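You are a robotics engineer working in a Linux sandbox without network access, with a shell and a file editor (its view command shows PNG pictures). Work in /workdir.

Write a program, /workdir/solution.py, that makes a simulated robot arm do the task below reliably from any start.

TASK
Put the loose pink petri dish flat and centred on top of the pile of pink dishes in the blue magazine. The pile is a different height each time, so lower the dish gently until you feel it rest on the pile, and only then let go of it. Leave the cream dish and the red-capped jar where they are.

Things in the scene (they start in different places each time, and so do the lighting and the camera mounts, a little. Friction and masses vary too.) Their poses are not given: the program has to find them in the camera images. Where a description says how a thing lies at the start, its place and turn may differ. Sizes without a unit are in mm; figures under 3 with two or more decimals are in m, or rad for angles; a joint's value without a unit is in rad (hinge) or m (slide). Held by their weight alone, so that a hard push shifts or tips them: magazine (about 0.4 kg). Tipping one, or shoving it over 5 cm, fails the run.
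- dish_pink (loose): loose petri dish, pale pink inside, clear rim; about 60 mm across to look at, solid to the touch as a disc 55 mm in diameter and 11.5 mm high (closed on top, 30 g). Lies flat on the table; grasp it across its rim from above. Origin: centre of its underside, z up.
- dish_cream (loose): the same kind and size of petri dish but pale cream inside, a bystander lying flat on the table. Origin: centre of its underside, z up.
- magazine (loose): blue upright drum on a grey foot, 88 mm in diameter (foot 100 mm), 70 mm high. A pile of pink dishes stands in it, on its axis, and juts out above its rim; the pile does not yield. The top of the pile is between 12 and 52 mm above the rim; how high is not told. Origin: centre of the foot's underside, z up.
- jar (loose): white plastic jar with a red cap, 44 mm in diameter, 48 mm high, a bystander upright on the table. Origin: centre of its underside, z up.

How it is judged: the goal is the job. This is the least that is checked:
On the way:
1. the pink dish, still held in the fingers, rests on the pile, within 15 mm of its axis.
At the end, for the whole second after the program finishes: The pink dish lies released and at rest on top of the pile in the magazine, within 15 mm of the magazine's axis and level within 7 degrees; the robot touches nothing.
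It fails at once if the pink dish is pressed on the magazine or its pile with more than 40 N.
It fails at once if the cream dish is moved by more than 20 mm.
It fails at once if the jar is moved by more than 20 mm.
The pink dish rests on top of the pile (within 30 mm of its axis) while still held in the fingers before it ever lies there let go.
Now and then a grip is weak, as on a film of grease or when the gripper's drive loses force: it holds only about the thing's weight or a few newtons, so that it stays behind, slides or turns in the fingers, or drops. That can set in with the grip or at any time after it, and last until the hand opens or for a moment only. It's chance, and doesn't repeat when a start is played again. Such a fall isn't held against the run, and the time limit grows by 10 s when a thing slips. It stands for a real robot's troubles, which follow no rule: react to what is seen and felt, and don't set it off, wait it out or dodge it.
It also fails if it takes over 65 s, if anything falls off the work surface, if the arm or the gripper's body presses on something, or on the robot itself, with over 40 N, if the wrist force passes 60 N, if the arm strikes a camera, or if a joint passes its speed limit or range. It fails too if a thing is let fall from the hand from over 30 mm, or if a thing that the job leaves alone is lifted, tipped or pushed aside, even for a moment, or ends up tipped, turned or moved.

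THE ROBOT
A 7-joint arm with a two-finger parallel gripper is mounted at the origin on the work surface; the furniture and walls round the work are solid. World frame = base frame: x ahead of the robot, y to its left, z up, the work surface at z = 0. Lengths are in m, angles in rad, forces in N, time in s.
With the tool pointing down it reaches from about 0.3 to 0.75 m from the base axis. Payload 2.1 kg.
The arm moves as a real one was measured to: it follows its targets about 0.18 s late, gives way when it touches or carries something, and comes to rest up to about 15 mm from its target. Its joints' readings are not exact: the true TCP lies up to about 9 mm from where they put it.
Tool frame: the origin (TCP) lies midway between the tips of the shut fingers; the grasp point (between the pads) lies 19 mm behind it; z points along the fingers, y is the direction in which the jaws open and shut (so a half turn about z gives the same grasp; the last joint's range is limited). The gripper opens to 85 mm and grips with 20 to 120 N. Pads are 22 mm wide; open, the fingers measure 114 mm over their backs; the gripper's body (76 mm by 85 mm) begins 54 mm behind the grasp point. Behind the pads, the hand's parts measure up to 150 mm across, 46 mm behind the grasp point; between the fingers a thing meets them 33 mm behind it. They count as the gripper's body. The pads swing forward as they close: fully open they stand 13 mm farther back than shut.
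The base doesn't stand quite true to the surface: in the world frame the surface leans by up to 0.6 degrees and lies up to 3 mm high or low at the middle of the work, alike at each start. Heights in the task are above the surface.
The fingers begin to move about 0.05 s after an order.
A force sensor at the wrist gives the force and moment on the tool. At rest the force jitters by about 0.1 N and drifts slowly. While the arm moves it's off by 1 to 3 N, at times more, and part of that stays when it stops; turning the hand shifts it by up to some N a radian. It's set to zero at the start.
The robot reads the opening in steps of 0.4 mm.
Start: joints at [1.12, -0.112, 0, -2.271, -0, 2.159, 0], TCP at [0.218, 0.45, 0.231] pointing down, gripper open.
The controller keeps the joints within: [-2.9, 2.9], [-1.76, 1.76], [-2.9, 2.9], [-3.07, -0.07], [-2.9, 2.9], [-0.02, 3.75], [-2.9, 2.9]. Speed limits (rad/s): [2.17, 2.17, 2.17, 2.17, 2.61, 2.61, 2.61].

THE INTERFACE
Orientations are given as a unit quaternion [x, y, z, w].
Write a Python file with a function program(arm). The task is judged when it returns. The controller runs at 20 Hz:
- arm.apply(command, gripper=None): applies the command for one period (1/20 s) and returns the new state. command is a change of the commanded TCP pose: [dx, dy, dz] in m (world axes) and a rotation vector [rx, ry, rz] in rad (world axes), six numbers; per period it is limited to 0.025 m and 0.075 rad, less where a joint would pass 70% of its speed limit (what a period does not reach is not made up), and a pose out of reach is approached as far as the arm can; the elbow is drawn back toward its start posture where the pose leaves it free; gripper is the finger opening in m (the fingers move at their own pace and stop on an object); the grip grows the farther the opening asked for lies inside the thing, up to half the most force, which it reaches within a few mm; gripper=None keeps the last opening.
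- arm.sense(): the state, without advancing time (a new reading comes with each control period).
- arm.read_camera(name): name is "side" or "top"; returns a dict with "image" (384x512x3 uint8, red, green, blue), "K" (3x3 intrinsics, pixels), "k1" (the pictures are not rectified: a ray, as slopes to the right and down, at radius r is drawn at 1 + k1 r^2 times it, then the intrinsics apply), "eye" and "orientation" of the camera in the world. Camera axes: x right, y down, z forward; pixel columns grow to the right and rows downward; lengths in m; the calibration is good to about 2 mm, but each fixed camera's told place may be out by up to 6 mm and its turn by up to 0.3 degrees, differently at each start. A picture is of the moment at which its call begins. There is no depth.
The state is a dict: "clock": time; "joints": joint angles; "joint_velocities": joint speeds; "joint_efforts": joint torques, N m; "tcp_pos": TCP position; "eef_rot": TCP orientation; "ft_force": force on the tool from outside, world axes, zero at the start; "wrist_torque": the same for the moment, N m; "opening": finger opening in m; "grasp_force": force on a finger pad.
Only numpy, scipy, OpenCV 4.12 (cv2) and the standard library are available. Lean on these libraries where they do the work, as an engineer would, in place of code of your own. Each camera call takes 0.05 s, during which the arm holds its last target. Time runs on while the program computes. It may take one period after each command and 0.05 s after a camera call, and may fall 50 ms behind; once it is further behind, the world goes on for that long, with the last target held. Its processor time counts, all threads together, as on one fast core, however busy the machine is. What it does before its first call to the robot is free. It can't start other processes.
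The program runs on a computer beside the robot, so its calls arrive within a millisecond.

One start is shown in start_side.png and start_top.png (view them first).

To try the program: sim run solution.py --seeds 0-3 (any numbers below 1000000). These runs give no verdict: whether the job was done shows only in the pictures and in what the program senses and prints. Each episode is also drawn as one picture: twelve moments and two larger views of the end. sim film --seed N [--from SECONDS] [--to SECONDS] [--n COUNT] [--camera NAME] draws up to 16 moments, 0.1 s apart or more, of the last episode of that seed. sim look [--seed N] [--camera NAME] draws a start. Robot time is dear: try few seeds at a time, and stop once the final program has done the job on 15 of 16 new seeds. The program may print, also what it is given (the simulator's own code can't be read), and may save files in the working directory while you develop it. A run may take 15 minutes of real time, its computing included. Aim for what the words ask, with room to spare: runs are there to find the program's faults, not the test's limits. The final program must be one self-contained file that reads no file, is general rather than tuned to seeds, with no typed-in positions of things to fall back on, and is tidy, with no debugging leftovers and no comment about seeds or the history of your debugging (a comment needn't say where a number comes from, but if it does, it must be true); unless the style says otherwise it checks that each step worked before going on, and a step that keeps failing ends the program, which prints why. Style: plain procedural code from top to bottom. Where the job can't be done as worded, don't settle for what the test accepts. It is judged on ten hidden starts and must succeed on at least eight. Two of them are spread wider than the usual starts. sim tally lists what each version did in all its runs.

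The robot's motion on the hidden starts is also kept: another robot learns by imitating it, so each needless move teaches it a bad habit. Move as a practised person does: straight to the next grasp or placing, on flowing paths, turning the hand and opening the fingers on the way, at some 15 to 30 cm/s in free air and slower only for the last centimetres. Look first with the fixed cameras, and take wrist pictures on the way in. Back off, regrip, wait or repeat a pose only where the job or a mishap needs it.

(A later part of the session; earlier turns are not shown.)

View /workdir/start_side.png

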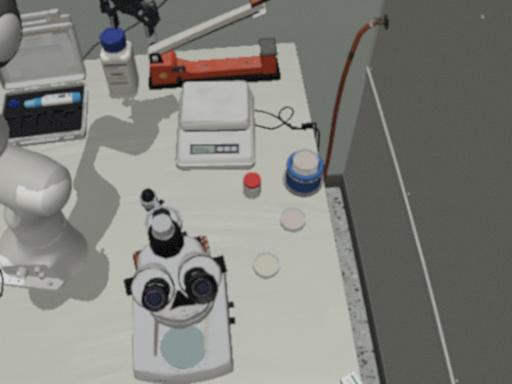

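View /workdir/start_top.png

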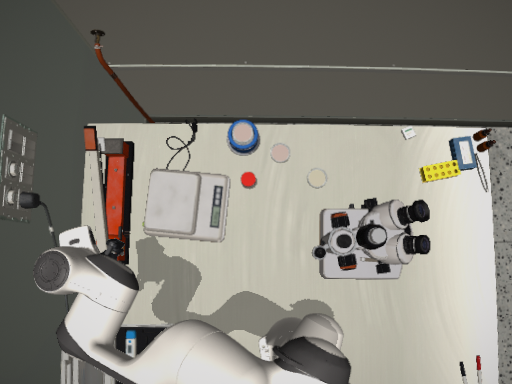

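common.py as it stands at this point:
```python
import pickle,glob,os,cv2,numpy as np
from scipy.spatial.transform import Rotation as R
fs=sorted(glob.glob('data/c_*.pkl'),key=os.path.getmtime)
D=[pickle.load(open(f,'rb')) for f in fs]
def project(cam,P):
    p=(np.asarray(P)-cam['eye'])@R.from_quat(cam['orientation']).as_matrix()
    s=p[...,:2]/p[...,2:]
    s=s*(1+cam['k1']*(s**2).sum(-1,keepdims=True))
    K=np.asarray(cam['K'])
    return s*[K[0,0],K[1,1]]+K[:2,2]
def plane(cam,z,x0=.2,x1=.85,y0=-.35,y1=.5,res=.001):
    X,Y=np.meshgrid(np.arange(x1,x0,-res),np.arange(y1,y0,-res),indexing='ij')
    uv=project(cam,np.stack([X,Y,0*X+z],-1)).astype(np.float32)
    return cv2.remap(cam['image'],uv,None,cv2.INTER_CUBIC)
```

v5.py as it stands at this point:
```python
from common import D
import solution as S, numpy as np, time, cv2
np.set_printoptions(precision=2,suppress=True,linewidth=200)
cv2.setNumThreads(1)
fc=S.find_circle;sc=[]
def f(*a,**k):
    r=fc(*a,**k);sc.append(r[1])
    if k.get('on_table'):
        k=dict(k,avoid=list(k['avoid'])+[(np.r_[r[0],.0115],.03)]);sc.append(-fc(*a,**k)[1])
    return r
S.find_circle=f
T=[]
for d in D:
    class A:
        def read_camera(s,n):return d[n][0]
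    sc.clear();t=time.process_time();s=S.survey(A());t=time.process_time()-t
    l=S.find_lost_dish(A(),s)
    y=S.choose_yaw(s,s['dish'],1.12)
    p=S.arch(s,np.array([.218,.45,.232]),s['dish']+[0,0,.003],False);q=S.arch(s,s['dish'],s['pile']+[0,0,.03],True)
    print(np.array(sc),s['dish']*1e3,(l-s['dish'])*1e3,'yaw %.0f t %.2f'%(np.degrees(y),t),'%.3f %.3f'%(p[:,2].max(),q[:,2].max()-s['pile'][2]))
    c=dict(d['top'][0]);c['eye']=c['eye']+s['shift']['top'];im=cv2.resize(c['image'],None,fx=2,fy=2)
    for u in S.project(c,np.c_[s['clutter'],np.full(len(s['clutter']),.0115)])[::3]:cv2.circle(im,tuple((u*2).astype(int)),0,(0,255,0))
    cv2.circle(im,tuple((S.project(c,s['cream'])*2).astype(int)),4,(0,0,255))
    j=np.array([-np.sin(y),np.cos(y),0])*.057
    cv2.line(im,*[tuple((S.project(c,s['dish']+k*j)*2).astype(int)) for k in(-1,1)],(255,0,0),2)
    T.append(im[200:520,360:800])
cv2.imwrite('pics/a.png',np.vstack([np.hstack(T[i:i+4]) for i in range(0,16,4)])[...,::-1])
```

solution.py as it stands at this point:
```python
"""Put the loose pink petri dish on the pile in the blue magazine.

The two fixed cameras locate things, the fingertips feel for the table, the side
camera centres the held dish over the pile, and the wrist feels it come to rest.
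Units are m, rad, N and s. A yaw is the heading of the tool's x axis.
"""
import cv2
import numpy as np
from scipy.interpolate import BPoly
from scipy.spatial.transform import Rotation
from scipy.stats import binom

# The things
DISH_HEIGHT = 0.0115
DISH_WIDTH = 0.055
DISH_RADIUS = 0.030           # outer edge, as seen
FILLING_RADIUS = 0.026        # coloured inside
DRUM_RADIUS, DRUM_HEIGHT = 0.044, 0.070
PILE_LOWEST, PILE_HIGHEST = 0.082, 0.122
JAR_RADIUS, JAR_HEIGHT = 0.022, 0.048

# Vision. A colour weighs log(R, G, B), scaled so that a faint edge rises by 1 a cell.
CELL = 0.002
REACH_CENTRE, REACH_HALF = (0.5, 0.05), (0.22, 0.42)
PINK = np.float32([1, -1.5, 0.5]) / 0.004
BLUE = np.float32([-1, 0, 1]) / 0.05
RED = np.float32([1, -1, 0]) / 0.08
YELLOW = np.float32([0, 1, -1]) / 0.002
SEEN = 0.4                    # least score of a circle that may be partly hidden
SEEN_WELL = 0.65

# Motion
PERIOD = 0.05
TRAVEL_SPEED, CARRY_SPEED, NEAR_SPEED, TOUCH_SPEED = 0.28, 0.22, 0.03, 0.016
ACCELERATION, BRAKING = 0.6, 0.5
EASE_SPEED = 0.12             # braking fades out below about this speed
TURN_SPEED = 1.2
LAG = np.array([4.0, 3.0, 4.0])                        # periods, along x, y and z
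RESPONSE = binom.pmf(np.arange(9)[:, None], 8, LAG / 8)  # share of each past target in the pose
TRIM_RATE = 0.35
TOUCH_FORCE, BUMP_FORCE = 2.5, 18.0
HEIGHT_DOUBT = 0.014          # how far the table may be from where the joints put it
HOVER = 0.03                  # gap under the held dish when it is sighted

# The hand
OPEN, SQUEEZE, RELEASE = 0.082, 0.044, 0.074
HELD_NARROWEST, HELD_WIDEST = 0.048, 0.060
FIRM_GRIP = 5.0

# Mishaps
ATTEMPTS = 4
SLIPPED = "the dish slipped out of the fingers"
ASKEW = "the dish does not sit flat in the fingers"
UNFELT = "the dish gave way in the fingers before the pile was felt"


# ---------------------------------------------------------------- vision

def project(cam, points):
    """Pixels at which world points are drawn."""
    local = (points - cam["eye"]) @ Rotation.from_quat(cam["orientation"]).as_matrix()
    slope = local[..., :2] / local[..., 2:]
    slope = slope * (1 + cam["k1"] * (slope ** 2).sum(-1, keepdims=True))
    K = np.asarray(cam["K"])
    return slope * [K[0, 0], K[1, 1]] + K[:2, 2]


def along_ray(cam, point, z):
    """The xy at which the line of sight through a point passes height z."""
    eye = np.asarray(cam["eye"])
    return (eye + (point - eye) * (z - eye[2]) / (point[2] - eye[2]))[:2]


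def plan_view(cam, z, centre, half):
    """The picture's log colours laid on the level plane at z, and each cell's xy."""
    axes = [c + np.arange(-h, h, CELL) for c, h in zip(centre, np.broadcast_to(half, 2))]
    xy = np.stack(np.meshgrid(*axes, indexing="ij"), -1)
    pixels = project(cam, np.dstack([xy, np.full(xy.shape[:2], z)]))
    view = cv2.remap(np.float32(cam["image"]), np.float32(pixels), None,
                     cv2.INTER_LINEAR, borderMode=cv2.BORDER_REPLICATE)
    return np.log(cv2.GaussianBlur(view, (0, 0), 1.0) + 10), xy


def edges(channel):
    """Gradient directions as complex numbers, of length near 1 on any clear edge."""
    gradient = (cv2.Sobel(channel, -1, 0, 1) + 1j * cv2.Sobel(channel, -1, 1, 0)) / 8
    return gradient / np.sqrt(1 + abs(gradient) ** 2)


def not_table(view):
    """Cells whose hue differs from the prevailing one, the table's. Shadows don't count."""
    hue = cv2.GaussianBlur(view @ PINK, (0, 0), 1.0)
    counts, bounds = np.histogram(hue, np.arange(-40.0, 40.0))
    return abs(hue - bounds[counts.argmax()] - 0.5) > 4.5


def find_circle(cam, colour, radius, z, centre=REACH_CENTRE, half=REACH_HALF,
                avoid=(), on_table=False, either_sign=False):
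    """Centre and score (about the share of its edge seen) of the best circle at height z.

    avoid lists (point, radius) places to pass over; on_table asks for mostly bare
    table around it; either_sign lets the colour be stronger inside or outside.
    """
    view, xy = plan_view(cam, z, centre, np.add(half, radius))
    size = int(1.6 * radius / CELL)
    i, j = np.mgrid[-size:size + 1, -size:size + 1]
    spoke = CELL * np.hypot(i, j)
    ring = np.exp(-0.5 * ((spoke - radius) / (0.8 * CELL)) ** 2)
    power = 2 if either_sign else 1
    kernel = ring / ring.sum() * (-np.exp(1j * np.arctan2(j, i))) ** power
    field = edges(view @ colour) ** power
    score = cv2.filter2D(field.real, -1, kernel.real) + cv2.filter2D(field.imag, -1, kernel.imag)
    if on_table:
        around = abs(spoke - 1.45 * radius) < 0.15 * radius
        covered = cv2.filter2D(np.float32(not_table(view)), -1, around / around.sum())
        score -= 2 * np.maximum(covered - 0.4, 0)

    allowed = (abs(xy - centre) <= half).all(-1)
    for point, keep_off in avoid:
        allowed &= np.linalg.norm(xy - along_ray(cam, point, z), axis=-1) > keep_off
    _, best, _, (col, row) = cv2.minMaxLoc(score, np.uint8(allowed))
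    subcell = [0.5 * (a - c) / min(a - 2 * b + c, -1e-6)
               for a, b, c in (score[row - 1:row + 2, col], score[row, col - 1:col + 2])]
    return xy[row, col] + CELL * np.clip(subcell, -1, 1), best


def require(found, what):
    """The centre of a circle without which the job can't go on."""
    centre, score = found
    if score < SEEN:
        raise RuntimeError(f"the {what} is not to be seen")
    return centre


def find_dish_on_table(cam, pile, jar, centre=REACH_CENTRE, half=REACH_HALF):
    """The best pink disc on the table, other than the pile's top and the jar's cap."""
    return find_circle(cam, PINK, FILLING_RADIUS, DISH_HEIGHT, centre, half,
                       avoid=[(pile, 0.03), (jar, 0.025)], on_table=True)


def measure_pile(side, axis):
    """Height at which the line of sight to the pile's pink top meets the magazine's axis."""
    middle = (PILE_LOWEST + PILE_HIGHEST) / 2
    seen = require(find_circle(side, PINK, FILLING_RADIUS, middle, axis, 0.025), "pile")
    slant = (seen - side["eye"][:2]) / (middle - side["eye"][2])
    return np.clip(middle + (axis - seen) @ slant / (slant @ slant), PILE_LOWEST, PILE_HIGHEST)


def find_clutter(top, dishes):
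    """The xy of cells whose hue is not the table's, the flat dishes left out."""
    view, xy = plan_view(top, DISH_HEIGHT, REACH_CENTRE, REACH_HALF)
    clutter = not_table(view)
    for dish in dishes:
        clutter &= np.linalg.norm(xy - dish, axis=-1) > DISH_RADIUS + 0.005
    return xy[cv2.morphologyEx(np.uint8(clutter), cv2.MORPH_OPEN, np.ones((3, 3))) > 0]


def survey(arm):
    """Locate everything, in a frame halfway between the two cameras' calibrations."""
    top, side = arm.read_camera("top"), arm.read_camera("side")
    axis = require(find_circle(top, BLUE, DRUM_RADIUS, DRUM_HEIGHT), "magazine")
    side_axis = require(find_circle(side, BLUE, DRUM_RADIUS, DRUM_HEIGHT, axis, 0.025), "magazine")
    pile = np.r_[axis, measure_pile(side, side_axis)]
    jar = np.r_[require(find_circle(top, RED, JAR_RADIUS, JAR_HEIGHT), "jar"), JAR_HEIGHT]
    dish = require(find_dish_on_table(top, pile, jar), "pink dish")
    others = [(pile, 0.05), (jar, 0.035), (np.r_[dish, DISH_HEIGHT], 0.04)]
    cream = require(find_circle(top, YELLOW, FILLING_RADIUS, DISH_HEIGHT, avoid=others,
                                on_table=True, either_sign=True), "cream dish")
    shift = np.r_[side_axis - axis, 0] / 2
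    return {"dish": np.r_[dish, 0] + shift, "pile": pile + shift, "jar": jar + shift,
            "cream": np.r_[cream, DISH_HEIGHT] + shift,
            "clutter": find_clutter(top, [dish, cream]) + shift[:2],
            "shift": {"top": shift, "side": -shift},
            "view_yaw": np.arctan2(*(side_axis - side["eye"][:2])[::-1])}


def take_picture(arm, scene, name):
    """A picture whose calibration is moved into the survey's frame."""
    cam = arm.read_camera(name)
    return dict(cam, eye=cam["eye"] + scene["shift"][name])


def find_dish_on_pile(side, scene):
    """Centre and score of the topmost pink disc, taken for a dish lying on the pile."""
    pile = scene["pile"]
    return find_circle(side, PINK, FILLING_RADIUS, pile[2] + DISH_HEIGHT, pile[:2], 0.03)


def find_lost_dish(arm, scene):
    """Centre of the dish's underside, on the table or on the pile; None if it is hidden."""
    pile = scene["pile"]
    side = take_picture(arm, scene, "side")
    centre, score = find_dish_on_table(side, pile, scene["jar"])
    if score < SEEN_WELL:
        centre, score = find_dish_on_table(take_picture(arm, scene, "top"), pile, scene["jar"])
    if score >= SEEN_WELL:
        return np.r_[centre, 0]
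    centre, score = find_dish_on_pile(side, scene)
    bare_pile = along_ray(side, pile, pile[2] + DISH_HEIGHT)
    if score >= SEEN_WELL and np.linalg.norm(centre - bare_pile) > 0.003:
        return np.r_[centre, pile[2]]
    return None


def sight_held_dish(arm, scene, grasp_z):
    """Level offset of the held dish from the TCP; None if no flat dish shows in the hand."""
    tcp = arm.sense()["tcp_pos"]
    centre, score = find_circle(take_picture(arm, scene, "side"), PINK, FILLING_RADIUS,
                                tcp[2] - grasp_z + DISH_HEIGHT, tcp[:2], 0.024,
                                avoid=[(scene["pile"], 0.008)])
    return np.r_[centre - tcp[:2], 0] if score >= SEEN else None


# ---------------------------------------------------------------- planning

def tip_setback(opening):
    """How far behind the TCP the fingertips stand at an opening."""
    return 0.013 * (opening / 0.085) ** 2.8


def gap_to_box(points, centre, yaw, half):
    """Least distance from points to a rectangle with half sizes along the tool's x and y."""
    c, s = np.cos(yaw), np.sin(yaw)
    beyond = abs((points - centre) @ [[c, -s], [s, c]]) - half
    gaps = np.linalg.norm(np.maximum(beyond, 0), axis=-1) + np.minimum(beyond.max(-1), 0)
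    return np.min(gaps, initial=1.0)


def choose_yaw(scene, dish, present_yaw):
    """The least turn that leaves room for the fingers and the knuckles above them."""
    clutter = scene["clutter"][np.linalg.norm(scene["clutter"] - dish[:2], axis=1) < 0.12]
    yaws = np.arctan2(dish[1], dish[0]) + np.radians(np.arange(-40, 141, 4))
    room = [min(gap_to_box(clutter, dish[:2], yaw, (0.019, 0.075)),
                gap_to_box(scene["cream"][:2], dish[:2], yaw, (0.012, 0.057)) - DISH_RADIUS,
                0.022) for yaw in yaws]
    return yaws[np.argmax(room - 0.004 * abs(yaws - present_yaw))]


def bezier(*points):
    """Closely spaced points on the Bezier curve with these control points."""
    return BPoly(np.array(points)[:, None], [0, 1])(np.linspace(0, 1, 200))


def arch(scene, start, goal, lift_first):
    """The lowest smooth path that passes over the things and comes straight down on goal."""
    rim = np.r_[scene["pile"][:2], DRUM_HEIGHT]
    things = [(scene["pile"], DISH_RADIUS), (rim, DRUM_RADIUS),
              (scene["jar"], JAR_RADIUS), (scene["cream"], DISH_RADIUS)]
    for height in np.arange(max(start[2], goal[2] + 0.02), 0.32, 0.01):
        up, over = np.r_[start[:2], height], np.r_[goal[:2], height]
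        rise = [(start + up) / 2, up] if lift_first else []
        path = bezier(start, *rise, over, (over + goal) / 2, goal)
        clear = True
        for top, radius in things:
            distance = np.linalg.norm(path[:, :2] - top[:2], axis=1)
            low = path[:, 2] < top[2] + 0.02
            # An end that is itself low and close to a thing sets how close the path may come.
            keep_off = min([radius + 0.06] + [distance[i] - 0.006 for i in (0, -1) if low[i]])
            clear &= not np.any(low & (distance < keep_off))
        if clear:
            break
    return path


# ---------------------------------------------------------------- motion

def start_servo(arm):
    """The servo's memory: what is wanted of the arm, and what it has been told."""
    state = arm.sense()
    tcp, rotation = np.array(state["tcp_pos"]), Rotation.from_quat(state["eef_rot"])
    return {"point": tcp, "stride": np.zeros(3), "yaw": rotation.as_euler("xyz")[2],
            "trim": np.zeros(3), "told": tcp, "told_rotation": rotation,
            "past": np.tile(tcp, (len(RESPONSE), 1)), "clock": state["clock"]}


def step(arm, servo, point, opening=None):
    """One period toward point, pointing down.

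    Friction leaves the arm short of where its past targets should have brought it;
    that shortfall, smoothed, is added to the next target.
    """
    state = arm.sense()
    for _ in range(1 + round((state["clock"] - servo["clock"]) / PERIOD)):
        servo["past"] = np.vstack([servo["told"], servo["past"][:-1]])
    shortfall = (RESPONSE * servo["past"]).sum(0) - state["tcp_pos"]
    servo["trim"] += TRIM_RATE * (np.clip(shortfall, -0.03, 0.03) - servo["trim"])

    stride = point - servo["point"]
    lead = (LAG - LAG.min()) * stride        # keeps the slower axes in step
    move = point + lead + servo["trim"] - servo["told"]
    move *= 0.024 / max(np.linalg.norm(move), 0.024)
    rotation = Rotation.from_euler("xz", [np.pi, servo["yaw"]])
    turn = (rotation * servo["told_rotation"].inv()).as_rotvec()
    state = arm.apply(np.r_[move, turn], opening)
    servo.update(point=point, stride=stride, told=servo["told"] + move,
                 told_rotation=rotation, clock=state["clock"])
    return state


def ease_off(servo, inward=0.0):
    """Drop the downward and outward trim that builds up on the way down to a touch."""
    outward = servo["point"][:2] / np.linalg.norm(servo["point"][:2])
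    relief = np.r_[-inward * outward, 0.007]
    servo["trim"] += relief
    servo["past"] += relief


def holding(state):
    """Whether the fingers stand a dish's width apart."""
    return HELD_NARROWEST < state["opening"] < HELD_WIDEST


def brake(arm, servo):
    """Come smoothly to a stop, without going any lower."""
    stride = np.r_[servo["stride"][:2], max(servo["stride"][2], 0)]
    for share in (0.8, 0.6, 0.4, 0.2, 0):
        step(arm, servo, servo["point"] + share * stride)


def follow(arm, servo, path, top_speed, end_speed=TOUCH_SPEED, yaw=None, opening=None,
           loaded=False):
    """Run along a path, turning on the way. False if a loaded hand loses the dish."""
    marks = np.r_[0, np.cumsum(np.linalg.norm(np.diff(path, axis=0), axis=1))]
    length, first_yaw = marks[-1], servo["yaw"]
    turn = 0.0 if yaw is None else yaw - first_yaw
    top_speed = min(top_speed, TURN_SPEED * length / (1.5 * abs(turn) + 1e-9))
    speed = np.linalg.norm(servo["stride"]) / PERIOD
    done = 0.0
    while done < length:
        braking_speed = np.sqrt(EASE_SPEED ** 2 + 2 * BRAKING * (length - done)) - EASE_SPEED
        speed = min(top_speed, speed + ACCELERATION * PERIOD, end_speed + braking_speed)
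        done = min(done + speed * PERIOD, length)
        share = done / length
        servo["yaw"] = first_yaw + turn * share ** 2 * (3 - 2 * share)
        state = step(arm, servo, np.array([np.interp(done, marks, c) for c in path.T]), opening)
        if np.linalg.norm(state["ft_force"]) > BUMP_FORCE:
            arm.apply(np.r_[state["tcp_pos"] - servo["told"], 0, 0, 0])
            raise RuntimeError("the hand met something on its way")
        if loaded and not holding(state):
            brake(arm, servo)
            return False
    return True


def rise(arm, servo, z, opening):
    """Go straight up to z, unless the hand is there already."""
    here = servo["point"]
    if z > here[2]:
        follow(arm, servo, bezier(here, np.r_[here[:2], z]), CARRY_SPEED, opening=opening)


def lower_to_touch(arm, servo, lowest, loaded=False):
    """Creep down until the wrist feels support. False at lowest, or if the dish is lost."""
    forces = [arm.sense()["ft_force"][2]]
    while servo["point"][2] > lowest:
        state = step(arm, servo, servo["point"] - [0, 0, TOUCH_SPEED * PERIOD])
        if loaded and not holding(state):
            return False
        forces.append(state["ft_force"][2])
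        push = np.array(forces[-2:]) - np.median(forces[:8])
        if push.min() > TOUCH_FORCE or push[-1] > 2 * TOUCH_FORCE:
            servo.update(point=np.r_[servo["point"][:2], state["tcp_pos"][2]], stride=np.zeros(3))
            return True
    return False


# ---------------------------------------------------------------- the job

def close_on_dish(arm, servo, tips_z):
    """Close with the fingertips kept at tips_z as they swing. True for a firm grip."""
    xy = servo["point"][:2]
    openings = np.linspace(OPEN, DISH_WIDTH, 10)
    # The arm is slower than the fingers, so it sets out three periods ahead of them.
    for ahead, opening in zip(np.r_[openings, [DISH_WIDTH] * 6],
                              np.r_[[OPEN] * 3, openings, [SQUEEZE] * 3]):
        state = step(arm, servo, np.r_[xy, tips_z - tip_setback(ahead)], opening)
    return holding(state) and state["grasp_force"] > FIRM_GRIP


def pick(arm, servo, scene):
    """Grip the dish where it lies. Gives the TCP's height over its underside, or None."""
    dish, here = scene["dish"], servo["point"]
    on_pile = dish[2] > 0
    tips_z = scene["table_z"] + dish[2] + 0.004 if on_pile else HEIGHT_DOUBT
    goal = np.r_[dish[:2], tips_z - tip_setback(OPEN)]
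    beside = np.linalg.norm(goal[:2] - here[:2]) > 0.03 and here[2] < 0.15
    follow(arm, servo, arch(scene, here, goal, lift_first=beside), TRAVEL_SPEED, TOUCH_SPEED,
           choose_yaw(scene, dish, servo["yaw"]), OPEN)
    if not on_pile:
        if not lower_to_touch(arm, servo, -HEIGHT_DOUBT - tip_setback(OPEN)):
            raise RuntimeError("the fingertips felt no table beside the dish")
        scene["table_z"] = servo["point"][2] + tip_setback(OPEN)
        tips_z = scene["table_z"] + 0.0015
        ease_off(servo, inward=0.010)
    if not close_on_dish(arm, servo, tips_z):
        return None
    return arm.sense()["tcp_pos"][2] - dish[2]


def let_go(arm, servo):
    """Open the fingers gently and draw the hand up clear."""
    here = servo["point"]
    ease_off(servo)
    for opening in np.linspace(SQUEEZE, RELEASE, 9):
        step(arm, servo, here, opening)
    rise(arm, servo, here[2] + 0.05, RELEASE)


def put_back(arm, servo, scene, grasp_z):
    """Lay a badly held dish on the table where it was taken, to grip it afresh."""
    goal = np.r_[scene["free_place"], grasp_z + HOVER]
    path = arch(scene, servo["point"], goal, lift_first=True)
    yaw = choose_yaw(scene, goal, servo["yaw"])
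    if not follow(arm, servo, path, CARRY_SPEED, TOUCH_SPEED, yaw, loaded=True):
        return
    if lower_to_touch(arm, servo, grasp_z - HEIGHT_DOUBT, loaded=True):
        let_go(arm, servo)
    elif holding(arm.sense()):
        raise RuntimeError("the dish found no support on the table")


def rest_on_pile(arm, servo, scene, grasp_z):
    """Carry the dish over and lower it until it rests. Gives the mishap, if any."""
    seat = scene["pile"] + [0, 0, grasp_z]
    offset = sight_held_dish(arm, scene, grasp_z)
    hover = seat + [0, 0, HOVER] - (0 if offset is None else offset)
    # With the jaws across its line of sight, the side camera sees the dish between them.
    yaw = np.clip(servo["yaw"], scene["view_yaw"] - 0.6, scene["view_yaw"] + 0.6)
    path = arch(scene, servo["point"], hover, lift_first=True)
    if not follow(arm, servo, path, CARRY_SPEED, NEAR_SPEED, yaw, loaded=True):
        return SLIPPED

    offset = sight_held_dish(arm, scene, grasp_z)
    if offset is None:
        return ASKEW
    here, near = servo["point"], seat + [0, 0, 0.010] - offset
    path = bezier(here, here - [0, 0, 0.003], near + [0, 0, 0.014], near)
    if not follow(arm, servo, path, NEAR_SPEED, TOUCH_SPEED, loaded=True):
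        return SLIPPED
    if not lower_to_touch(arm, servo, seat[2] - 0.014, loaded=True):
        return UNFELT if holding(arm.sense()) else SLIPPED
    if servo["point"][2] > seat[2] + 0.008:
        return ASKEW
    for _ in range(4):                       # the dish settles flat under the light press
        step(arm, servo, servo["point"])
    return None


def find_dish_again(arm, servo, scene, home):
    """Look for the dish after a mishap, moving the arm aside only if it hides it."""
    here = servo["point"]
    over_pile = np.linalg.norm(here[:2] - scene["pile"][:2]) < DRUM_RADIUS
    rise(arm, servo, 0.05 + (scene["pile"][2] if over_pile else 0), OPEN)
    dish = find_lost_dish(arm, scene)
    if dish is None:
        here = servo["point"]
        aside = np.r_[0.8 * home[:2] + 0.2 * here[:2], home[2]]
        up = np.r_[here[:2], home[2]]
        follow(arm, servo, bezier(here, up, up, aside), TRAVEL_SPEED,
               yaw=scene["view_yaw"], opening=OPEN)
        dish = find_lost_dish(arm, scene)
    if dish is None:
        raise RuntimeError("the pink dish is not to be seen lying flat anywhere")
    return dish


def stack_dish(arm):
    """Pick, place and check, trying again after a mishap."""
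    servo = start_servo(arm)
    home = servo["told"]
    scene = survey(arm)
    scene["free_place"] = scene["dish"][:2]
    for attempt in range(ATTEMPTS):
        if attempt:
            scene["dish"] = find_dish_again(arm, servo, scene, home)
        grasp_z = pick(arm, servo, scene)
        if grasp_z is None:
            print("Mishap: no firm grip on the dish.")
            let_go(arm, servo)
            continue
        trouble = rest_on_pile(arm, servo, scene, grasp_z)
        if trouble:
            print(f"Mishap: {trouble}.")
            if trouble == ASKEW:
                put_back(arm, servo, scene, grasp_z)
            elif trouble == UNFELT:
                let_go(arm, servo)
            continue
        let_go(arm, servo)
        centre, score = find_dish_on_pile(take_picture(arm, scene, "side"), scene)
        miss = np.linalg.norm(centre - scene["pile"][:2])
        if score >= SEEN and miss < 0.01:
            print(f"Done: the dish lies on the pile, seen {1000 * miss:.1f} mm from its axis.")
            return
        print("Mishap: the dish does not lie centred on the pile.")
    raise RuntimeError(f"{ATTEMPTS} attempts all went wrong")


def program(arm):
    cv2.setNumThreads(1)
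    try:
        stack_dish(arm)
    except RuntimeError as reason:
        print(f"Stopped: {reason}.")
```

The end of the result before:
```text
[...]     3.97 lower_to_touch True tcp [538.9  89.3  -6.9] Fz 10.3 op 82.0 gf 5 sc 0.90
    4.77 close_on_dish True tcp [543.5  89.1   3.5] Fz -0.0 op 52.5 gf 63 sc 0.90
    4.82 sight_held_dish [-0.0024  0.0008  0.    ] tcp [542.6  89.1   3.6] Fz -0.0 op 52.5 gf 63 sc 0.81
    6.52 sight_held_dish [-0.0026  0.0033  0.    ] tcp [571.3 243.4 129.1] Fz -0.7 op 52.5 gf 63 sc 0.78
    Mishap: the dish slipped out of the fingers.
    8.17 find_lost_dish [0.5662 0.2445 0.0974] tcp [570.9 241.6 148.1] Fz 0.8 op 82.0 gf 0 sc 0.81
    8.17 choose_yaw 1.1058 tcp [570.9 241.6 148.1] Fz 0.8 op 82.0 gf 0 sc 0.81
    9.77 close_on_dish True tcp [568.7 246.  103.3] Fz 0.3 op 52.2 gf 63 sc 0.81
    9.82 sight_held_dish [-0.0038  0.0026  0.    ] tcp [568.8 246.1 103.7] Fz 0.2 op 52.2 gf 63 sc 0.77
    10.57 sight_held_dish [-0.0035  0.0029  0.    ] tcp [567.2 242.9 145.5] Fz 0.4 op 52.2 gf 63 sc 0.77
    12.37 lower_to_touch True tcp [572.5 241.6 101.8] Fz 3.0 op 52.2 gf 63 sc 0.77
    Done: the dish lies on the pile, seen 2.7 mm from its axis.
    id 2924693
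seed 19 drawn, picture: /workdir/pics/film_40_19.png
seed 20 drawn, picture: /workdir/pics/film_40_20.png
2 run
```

```bash
cd /workdir; cat > st.py <<'E'
import pickle,glob,os,sys,numpy as np
from scipy.spatial.transform import Rotation as R
np.set_printoptions(precision=1,suppress=True,linewidth=200)
J=[];O=[]
for f in sorted(glob.glob('data/r_*.pkl'),key=os.path.getmtime)[-int(sys.argv[1]):]:
    L=pickle.load(open(f,'rb'));sc=L['ev'][0][2]
    n,s,o=[e for e in L['ev'] if e[0]=='sight_held_dish'][-1];t=[e for e in L['ev'] if e[0]=='lower_to_touch'][-1][1]
    if o is None:continue
    g=[e for e in L['ev'] if e[0]=='close_on_dish'][-1][1]
    j=R.from_quat(s['eef_rot']).apply([0,1,0])[:2];J.append(j);O.append(j@o[:2]*1e3)
    fin=(L['fc'][-1][2][0]-sc['pile'][:2])*1e3;sv=(t['tcp_pos']+o-sc['pile'])[:2]*1e3
    print(f[7:14],j,'%.1f'%O[-1],'final',fin,'servo',sv,'rest',fin-sv,'dz %.1f'%(1e3*(t['tcp_pos'][2]-sc['pile'][2]-g['tcp_pos'][2])))
b=np.linalg.lstsq(J,O,rcond=None)[0];print(b,np.std(O-np.array(J)@b))
E
python3 st.py 100
```

View /workdir/pics/film_38_18.png

```text
Traceback (most recent call last):
  File "/workdir/st.py", line 11, in <module>
    fin=(L['fc'][-1][2][0]-sc['pile'][:2])*1e3;sv=(t['tcp_pos']+o-sc['pile'])[:2]*1e3
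                                                   ~~~~~~~~~~~~^~
ValueError: operands could not be broadcast together with shapes (3,) (2,)
```

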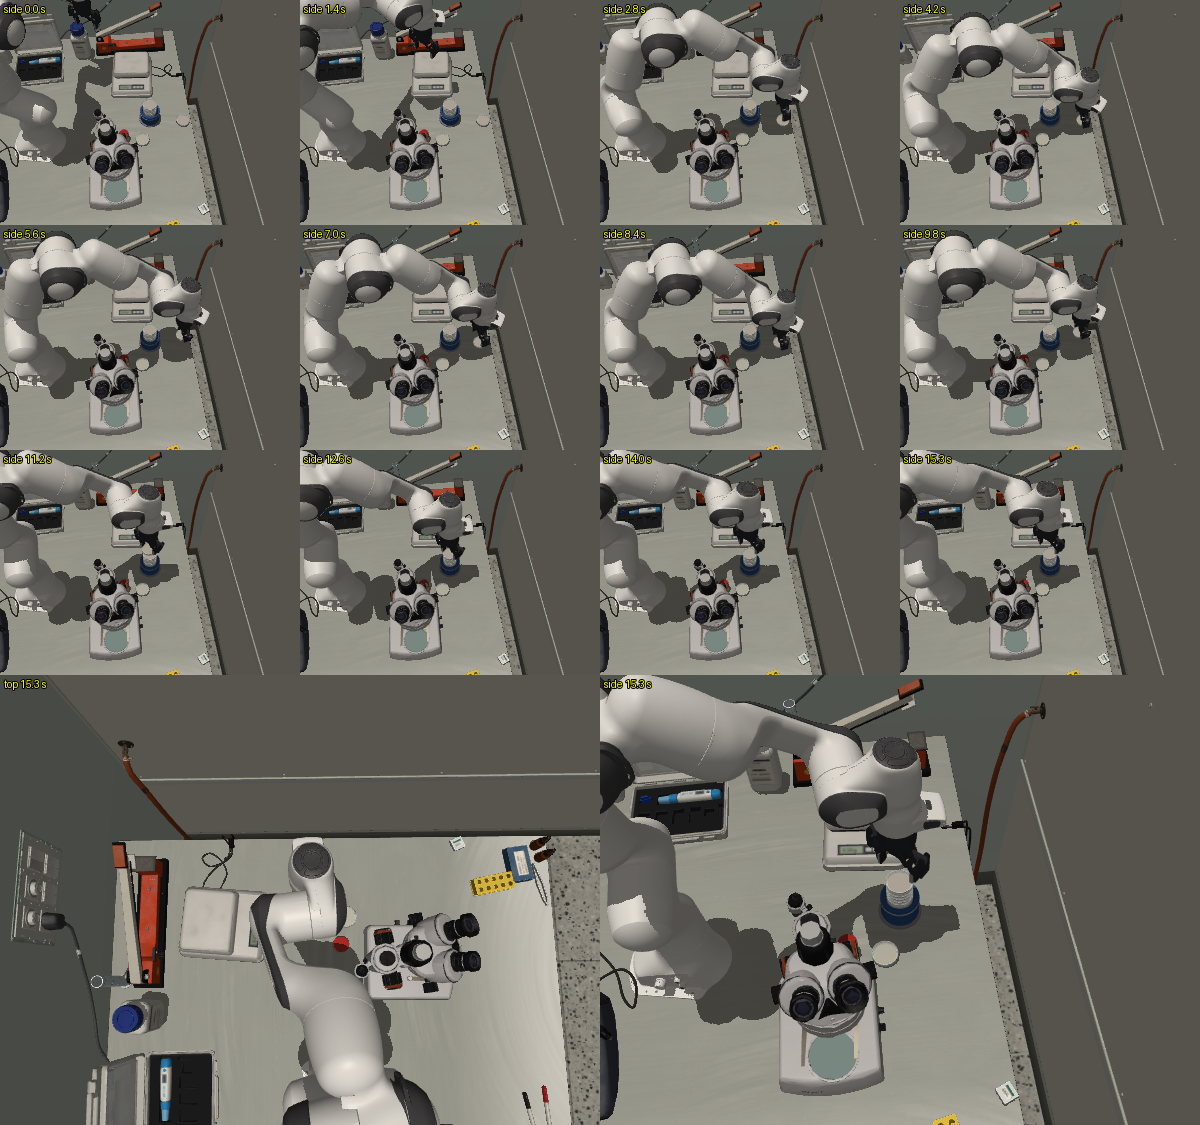

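```bash
cd /workdir; sed -i "s/(t\['tcp_pos'\]+o-sc\['pile'\])\[:2\]/(t['tcp_pos'][:2]+o[:2]-sc['pile'][:2])/" st.py; python3 st.py 100
```

```text
2873529 [ 0.9 -0.4] -2.4 final [ 2.  -2.1] servo [ 1.3 -0.2] rest [ 0.7 -2. ] dz 0.0
2624569 [1.  0.1] -5.4 final [ 3.7 -2.4] servo [ 2.5 -1. ] rest [ 1.2 -1.4] dz -1.2
2702422 [ 0.9 -0.5] -4.2 final [ 1.3 -3.3] servo [ 1.2 -0.1] rest [ 0.1 -3.3] dz -3.7
2878599 [ 1.  -0.1] -8.6 final [ 1.4 -2.3] servo [1.8 0. ] rest [-0.4 -2.3] dz -0.8
2869905 [ 0.9 -0.4] -7.7 final [ 2.  -1.4] servo [1.4 0.4] rest [ 0.6 -1.7] dz -0.9
2612804 [ 0.9 -0.4] -4.3 final [ 4.6 -1.1] servo [3.  0.3] rest [ 1.5 -1.4] dz -0.9
2670641 [ 1.  -0.1] -8.1 final [ 1.9 -2.8] servo [ 1.7 -0.6] rest [ 0.2 -2.2] dz -0.4
2750907 [ 0.9 -0.4] -10.1 final [ 2.4 -2.3] servo [ 1.1 -0.4] rest [ 1.4 -1.9] dz -0.3
2600421 [ 0.9 -0.4] -6.2 final [ 0.7 -1.7] servo [ 0.9 -0.3] rest [-0.3 -1.4] dz 0.1
2632053 [ 0.7 -0.7] -11.4 final [ 2.  -1.8] servo [ 1.3 -0.5] rest [ 0.7 -1.3] dz -1.2
2860968 [1.  0.2] -1.1 final [-1.4 -0.2] servo [0.4 0.4] rest [-1.8 -0.5] dz -0.4
2620336 [ 0.7 -0.7] -10.6 final [ 0.  -2.4] servo [ 0.1 -0.4] rest [-0.1 -1.9] dz -0.1
2657915 [ 0.9 -0.4] -9.1 final [ 3.6 -3.3] servo [3.  0.5] rest [ 0.7 -3.8] dz -1.0
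2829406 [ 0.7 -0.7] -10.1 final [ 3.7 -0.6] servo [2.2 0.1] rest [ 1.6 -0.7] dz 0.7
2599248 [0.9 0.5] 1.6 final [-1.8 -3.4] servo [1.1 0.4] rest [-2.9 -3.7] dz -1.1
2569455 [ 0.8 -0.7] -10.4 final [-0.1 -3.3] servo [ 0.8 -0.2] rest [-0.9 -3.1] dz 0.3
2924693 [ 0.9 -0.4] -4.4 final [ 1.9 -1.9] servo [1.4 0.1] rest [ 0.5 -2. ] dz -98.9
2674773 [0.9 0.3] 3.0 final [-0.5 -2.1] servo [1.1 0.4] rest [-1.6 -2.5] dz -94.2
[-3.7  9.6] 2.5723078817953193
```

```bash
cd /workdir; python3 - <<'E'
s=open('solution.py').read()
def between(a,b,new):
    global s
    i=s.index(a);j=s.index(b,i);s=s[:i]+new+s[j:]
def rep(a,b):
    global s
    assert a in s,a
    s=s.replace(a,b)
rep("# The hand\n","# The hand\nHAND_OFFSET = np.array([-0.004, 0.007, 0.0])   # true TCP less the joints' TCP, measured by camera\nBODY_HALF = 0.043\n")
rep("(0.5, 0.05), (0.22, 0.42)","(0.47, 0.05), (0.25, 0.42)")
rep('''    offset = sight_held_dish(arm, scene, grasp_z)
    hover = seat + [0, 0, HOVER] - (0 if offset is None else offset)
''','''    hover = seat + [0, 0, HOVER] - HAND_OFFSET
''')
rep('- 0.6, scene["view_yaw"] + 0.6','- 0.4, scene["view_yaw"] + 0.4')
rep('''tcp[2] - grasp_z + DISH_HEIGHT, tcp[:2], 0.024,
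                                avoid=[(scene["pile"], 0.008)])''','''tcp[2] - grasp_z + DISH_HEIGHT, (tcp + HAND_OFFSET)[:2], 0.022,
                                avoid=[(scene["pile"], 0.012)])''')
rep('''    goal = np.r_[dish[:2], tips_z - tip_setback(OPEN)]
''','''    goal = np.r_[dish[:2], tips_z - tip_setback(OPEN)] - HAND_OFFSET
    if not on_pile:
        # Close beside the drum, the hand's body needs the grip a little off centre.
        away = dish[:2] - scene["pile"][:2]
        distance = np.linalg.norm(away)
        goal[:2] += away / distance * np.clip(DRUM_RADIUS + BODY_HALF + 0.003 - distance, 0, 0.008)
''')
rep('''goal = np.r_[scene["free_place"], grasp_z + HOVER]''','''goal = scene["free_place"] + [0, 0, grasp_z + HOVER] - HAND_OFFSET''')
rep('choose_yaw(scene, goal, servo','choose_yaw(scene, scene["free_place"], servo')
rep('scene["free_place"] = scene["dish"][:2]','scene["free_place"] = scene["dish"]')
between("def find_dish_on_pile","def sight_held_dish",'''def find_dish_on_pile(cam, pile):
    """The xy of a dish lying on the pile; None if only the pile's own top is seen."""
    z = pile[2] + DISH_HEIGHT
    centre, score = find_circle(cam, PINK, FILLING_RADIUS, z, pile[:2], 0.03)
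    bare = np.linalg.norm(centre - along_ray(cam, pile, z)) < 0.002
    return centre if score >= SEEN_WELL and not bare else None


def find_lost_dish(arm, scene):
    """Centre of the dish's underside, on the table or on the pile; None if it is hidden."""
    pile = scene["pile"]
    cams = [take_picture(arm, scene, name) for name in ("side", "top")]
    for cam in cams:
        centre, score = find_dish_on_table(cam, pile, scene["jar"])
        if score >= SEEN_WELL:
            return np.r_[centre, 0]
    centre = find_dish_on_pile(cams[0], pile)
    return None if centre is None else np.r_[centre, pile[2]]


''')
rep("def find_dish_on_table(cam, pile, jar, centre=REACH_CENTRE, half=REACH_HALF):","def find_dish_on_table(cam, pile, jar):")
rep("DISH_HEIGHT, centre, half,\n","DISH_HEIGHT,\n")
rep("SEEN_WELL = 0.65","SEEN_WELL = 0.6")
between('        centre, score = find_dish_on_pile(take','            print(f"Done','''        centre = find_dish_on_pile(take_picture(arm, scene, "side"), scene["pile"])
        miss = np.inf if centre is None else np.linalg.norm(centre - scene["pile"][:2])
        if miss < 0.01:
''')
rep("rise(arm, servo, here[2] + 0.05, RELEASE)","rise(arm, servo, here[2] + 0.055, RELEASE)")
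open('solution.py','w').write(s)
E
cat > v7.py <<'E'
from common import D
from solution import *
d=D[8]
class A:
    def read_camera(s,n):return d[n][0]
s=survey(A());c=take_picture(A(),s,'side')
print(find_circle(c,PINK,.026,.0115,avoid=[(s['pile'],.03),(s['jar'],.025),(s['dish'],.04)],on_table=True),s['pile'],s['jar'])
E
python3 v7.py; python3 v5.py | cut -c1-70
```

```text
(array([ 0.32024348, -0.13282373]), 0.8144528269767761) [0.51900641 0.10663525 0.11592229] [0.39404059 0.10513724 0.048     ]
[ 0.96  0.83  0.8   0.94  0.9  -0.42  0.82 -0.39  0.84 -0.43] [561.63 
[ 0.8   0.66  0.82  0.95  0.93 -0.41  0.86 -0.4   0.87 -0.42] [491.7  
[ 0.95  0.7   0.8   0.94  0.93 -0.47  0.8  -0.42  0.84 -0.4 ] [554.43 
[ 0.94  0.64  0.88  0.94  0.94 -0.46  0.76 -0.46  0.91 -0.39] [ 527.73
[ 0.95  0.83  0.9   0.95  0.97 -0.44  0.84 -0.48  0.92 -0.4 ] [485.77 
[ 0.81  0.64  0.94  0.92  0.98 -0.5   0.94 -0.39  0.95 -0.36] [ 487.12
[ 0.92  0.64  0.91  0.94  0.98 -0.47  0.87 -0.45  0.92 -0.44] [545.08 
[ 0.93  0.67  0.83  0.95  0.96 -0.49  0.8  -0.43  0.89 -0.39] [506.18 
[ 0.93  0.64  0.85  0.95  0.96 -0.43  0.83 -0.56  0.87 -0.81] [418.78 
[ 0.91  0.62  0.82  0.92  0.88 -0.49  0.85 -0.45  0.89 -0.4 ] [516.76 
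[ 0.86  0.63  0.91  0.94  0.97 -0.45  0.9  -0.46  0.92 -0.43] [555.34 
[ 0.92  0.71  0.87  0.93  0.97 -0.45  0.91 -0.44  0.89 -0.45] [476.53 
[ 0.93  0.63  0.9   0.94  0.97 -0.47  0.94 -0.45  0.93 -0.4 ] [495.68 
[ 0.87  0.63  0.83  0.94  0.88 -0.39  0.72 -0.47  0.87 -0.42] [510.36 
[ 0.94  0.77  0.79  0.92  0.95 -0.45  0.85 -0.47  0.83 -0.36] [476.92 
[ 0.93  0.62  0.92  0.91  0.98 -0.44  0.88 -0.38  0.95 -0.42] [531.41
```

```bash
cd /workdir; python3 - <<'E'
s=open('solution.py').read()
def rep(a,b):
    global s
    assert a in s,a
    s=s.replace(a,b)
rep('''        score -= 2 * np.maximum(covered - 0.4, 0)
''','''        inside = spoke < 0.7 * radius
        dark = np.float32(view[..., 1] < np.percentile(view[::4, ::4, 1], 75) - 0.5)
        score -= 2 * np.maximum(covered - 0.4, 0) + cv2.filter2D(dark, -1, inside / inside.sum())
''')
i=s.index("    avoid lists");j=s.index('    """',i)
s=s[:i]+'''    avoid lists (point, radius) places to pass over; on_table asks for a pale disc with
    mostly bare table around it; either_sign lets the colour be stronger inside or outside.
'''+s[j:]
open('solution.py','w').write(s)
E
python3 v5.py | cut -c1-70
mk(){ cat solution.py hook.py > $1; cat >> $1 <<E
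_I=dict(n=0,top=0)
def _inject(s,g):
    held=s['grasp_force']>8 and s['opening']<.06
    if held:_I['top']=max(_I['top'],s['tcp_pos'][2])
    z=s['tcp_pos'][2];pile=_L['ev'][0][2]['pile']
    if _I['n']==0 and held and ($2):_I['n']=1
    if 0<_I['n']<4:
        _I['n']+=1
        return .058 if _I['n']<4 else SQUEEZE
    return g
E
}
mk ia.py "np.linalg.norm(s['tcp_pos'][:2]-pile[:2])<.095"; mk ib.py False
cat >> ib.py <<'E'
_sh=sight_held_dish
def sight_held_dish(*a):
    _I['k']=_I.get('k',0)+1
    return None if _I['k']==1 else _sh(*a)
E
sim run ia.py --seeds 21-24 | cut -c1-150; sim run ib.py --seeds 25| cut -c1-150
```

```text
[ 0.96  0.83  0.8   0.94  0.9  -0.42  0.82 -0.39  0.84 -0.35] [561.63 
[ 0.8   0.66  0.82  0.95  0.93 -0.41  0.86 -0.4   0.87 -0.42] [491.7  
[ 0.95  0.7   0.8   0.94  0.93 -0.47  0.8  -0.42  0.84 -0.4 ] [554.43 
[ 0.94  0.64  0.88  0.94  0.94 -0.46  0.76 -0.46  0.91 -0.37] [ 527.73
[ 0.95  0.83  0.9   0.95  0.97 -0.42  0.84 -0.47  0.92 -0.38] [485.77 
[ 0.81  0.64  0.94  0.92  0.98 -0.5   0.94 -0.39  0.95 -0.36] [ 487.12
[ 0.92  0.64  0.91  0.94  0.98 -0.47  0.87 -0.45  0.92 -0.44] [545.08 
[ 0.93  0.67  0.83  0.95  0.96 -0.49  0.8  -0.43  0.89 -0.39] [506.18 
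[ 0.93  0.64  0.85  0.95  0.96 -0.42  0.83 -0.56  0.87 -0.39] [418.78 
[ 0.91  0.62  0.82  0.92  0.88 -0.49  0.85 -0.45  0.89 -0.34] [516.76 
[ 0.86  0.63  0.91  0.94  0.97 -0.45  0.9  -0.46  0.92 -0.43] [555.34 
[ 0.92  0.71  0.87  0.93  0.97 -0.45  0.91 -0.44  0.89 -0.33] [476.53 
[ 0.93  0.63  0.9   0.94  0.97 -0.47  0.94 -0.45  0.93 -0.4 ] [495.68 
[ 0.87  0.63  0.83  0.94  0.88 -0.36  0.72 -0.46  0.87 -0.42] [510.36 
[ 0.94  0.77  0.79  0.92  0.95 -0.45  0.85 -0.47  0.83 -0.36] [476.92 
[ 0.93  0.62  0.92  0.91  0.98 -0.44  0.88 -0.38  0.95 -0.42] [531.41 
seed 21: ran (11.16 s, 0.21 s of it while the program computed)
  peaks (forces smoothed over 0.04 s; joint_speed as a share of its limit): {'wrist_N': 11.48, 'joint_speed': 0.37}
  printed:
    0.25 survey {'dish': [505.0, -35.0, 0.0], 'pile': [587.0, 183.0, 107.0], 'jar': [413.0, 137.0, 48.0], 'cream': [595.0, -33.0, 12.0]} tcp [218.1 45
    0.25 choose_yaw 0.7677 tcp [218.1 450.4 232. ] Fz 0.1 op 85.4 gf 0 sc 0.91
    4.30 lower_to_touch True tcp [509.2 -41.4  -6.6] Fz 8.3 op 82.0 gf 4 sc 0.91
    5.10 close_on_dish True tcp [513.  -42.    3.2] Fz 0.3 op 52.5 gf 63 sc 0.91
    Mishap: the dish slipped out of the fingers.
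    7.40 find_lost_dish None tcp [594.  174.8 152.9] Fz 0.3 op 82.0 gf 0 sc 0.89
    9.86 find_lost_dish None tcp [292.3 396.  231.2] Fz -0.6 op 82.0 gf 0 sc 0.89
    Stopped: the pink dish is not to be seen lying flat anywhere.
    id 2850841
seed 22: ran (16.5 s, 0.15 s of it while the program computed)
  peaks (forces smoothed over 0.04 s; joint_speed as a share of its limit): {'wrist_N': 11.73, 'joint_speed': 0.54}
  printed:
    0.25 survey {'dish': [514.0, -111.0, 0.0], 'pile': [541.0, 55.0, 98.0], 'jar': [406.0, 143.0, 48.0], 'cream': [460.0, -33.0, 12.0]} tcp [218.  450
    0.25 choose_yaw 1.3224 tcp [218.  450.5 232. ] Fz -0.1 op 85.4 gf 0 sc 0.82
    4.55 lower_to_touch True tcp [ 518.8 -118.4   -6.7] Fz 8.5 op 82.0 gf 4 sc 0.82
    5.35 close_on_dish True tcp [ 521.  -118.9    3.6] Fz 0.0 op 52.5 gf 63 sc 0.82
    Mishap: the dish slipped out of the fingers.
    7.30 find_lost_dish [ 0.5104 -0.0528  0.    ] tcp [543.   43.4 146.8] Fz 0.1 op 82.0 gf 0 sc 0.89
    7.30 choose_yaw 2.131 tcp [543.   43.4 146.8] Fz 0.1 op 82.0 gf 0 sc 0.89
    9.70 lower_to_touch True tcp [514.6 -59.8  -7.2] Fz 8.1 op 82.0 gf 4 sc 0.89
    10.50 close_on_dish True tcp [518.6 -60.1   3.6] Fz 0.3 op 52.5 gf 63 sc 0.89
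    12.10 sight_held_dish [-0.0038  0.0087  0.    ] tcp [539.2  48.6 132. ] Fz -1.1 op 52.5 gf 63 sc 0.77
    13.65 lower_to_touch True tcp [547.7  46.3 102.7] Fz 2.7 op 52.5 gf 63 sc 0.77
    Done: the dish lies on the pile, seen 2.4 mm from its axis.
    id 2884728
seed 23: ran (17.08 s, 0.13 s of it while the program computed)
  peaks (forces smoothed over 0.04 s; joint_speed as a share of its limit): {'wrist_N': 10.45, 'joint_speed': 0.37}
  printed:
    0.23 survey {'dish': [525.0, 6.0, 0.0], 'pile': [580.0, 182.0, 107.0], 'jar': [438.0, 125.0, 48.0], 'cream': [433.0, -39.0, 12.0]} tcp [218.  450.
    0.23 choose_yaw 1.1282 tcp [218.  450.5 232. ] Fz -0.1 op 85.4 gf 0 sc 0.87
    4.18 lower_to_touch True tcp [ 5.297e+02  1.000e-01 -6.800e+00] Fz 8.9 op 82.0 gf 4 sc 0.87
    4.98 close_on_dish True tcp [533.7  -1.1   3.3] Fz 0.7 op 52.5 gf 63 sc 0.87
    Mishap: the dish slipped out of the fingers.
    7.08 find_lost_dish [0.534  0.1169 0.    ] tcp [588.  173.4 153.4] Fz 0.4 op 82.0 gf 0 sc 0.87
    7.08 choose_yaw 0.774 tcp [588.  173.4 153.4] Fz 0.4 op 82.0 gf 0 sc 0.87
    9.63 lower_to_touch True tcp [533.5 103.9  -7.2] Fz 3.5 op 82.0 gf 2 sc 0.87
    10.43 close_on_dish True tcp [538.1 104.9   2.9] Fz -0.1 op 51.8 gf 62 sc 0.87
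    12.53 sight_held_dish [-0.0019  0.0118  0.    ] tcp [586.8 178.  140.6] Fz -0.0 op 51.8 gf 63 sc 0.70
    14.23 lower_to_touch True tcp [582.9 169.8 110.3] Fz 2.8 op 51.8 gf 63 sc 0.70
    Done: the dish lies on the pile, seen 4.7 mm from its axis.
    id 2693529
seed 24: ran (16.73 s, 0.13 s of it while the program computed)
  peaks (forces smoothed over 0.04 s; joint_speed as a share of its limit): {'wrist_N': 13.85, 'joint_speed': 0.43}
  printed:
    0.23 survey {'dish': [435.0, 62.0, 0.0], 'pile': [542.0, 151.0, 105.0], 'jar': [383.0, 140.0, 48.0], 'cream': [565.0, 38.0, 12.0]} tcp [218.  450.
    0.23 choose_yaw 1.399 tcp [218.  450.4 232. ] Fz 0.0 op 85.4 gf 0 sc 0.87
    3.93 lower_to_touch True tcp [439.   55.8  -7.3] Fz 10.7 op 82.0 gf 5 sc 0.87
    4.73 close_on_dish True tcp [441.7  55.6   3.5] Fz 0.2 op 52.5 gf 63 sc 0.87
    Mishap: the dish slipped out of the fingers.
    6.58 find_lost_dish [0.4659 0.0978 0.    ] tcp [547.2 144.  148.6] Fz 0.4 op 82.0 gf 0 sc 0.93
    6.58 choose_yaw 0.4164 tcp [547.2 144.  148.6] Fz 0.4 op 82.0 gf 0 sc 0.93
    9.28 lower_to_touch True tcp [470.1  91.6  -7.5] Fz 6.5 op 82.0 gf 4 sc 0.93
    10.08 close_on_dish True tcp [474.1  92.1   2.3] Fz 0.1 op 52.5 gf 63 sc 0.93
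    12.18 sight_held_dish [-0.0092  0.0058  0.    ] tcp [548.3 147.1 137.7] Fz -0.4 op 52.5 gf 63 sc 0.83
    13.88 lower_to_touch True tcp [552.7 144.4 106.5] Fz 2.5 op 52.5 gf 63 sc 0.83
    Done: the dish lies on the pile, seen 3.5 mm from its axis.
    id 2844439
seed 21 drawn, picture: /workdir/pics/film_44_21.png
seed 22 drawn, picture: /workdir/pics/film_44_22.png
seed 23 drawn, picture: /workdir/pics/film_44_23.png
seed 24 drawn, picture: /workdir/pics/film_44_24.png
4 run
seed 25: ran (20.13 s, 0.13 s of it while the program computed)
  peaks (forces smoothed over 0.04 s; joint_speed as a share of its limit): {'wrist_N': 13.95, 'joint_speed': 0.41}
  printed:
    0.23 survey {'dish': [437.0, 52.0, 0.0], 'pile': [560.0, 53.0, 83.0], 'jar': [439.0, 134.0, 48.0], 'cream': [509.0, -70.0, 12.0]} tcp [218.  450.4
    0.23 choose_yaw 0.8176 tcp [218.  450.4 232. ] Fz -0.2 op 85.4 gf 0 sc 0.79
    3.93 lower_to_touch True tcp [441.   45.9  -7.2] Fz 10.2 op 82.0 gf 5 sc 0.79
    4.73 close_on_dish True tcp [444.4  47.2   3.2] Fz 0.4 op 52.5 gf 63 sc 0.79
    Mishap: the dish does not sit flat in the fingers.
    6.28 choose_yaw 0.8176 tcp [560.1  43.5 113.9] Fz -1.4 op 52.5 gf 63 sc 0.79
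    10.03 lower_to_touch True tcp [441.9  45.7   1.7] Fz 3.6 op 52.5 gf 63 sc 0.79
    11.43 find_lost_dish [0.4363 0.0485 0.    ] tcp [444.   45.8  58.4] Fz 0.5 op 74.1 gf 0 sc 0.83
    11.43 choose_yaw 0.8089 tcp [444.   45.8  58.4] Fz 0.5 op 74.1 gf 0 sc 0.83
    13.03 lower_to_touch True tcp [439.8  41.4  -7.3] Fz 11.8 op 82.0 gf 7 sc 0.83
    13.83 close_on_dish True tcp [444.4  43.2   2.9] Fz 0.3 op 52.5 gf 63 sc 0.83
    15.43 sight_held_dish [-0.006   0.0096  0.    ] tcp [561.6  44.2 110.8] Fz -0.8 op 52.5 gf 63 sc 0.61
    17.28 lower_to_touch True tcp [568.7  43.   84. ] Fz 2.7 op 52.5 gf 63 sc 0.61
    Done: the dish lies on the pile, seen 4.0 mm from its axis.
    id 2678393
seed 25 drawn, picture: /workdir/pics/film_45_25.png
1 run
```

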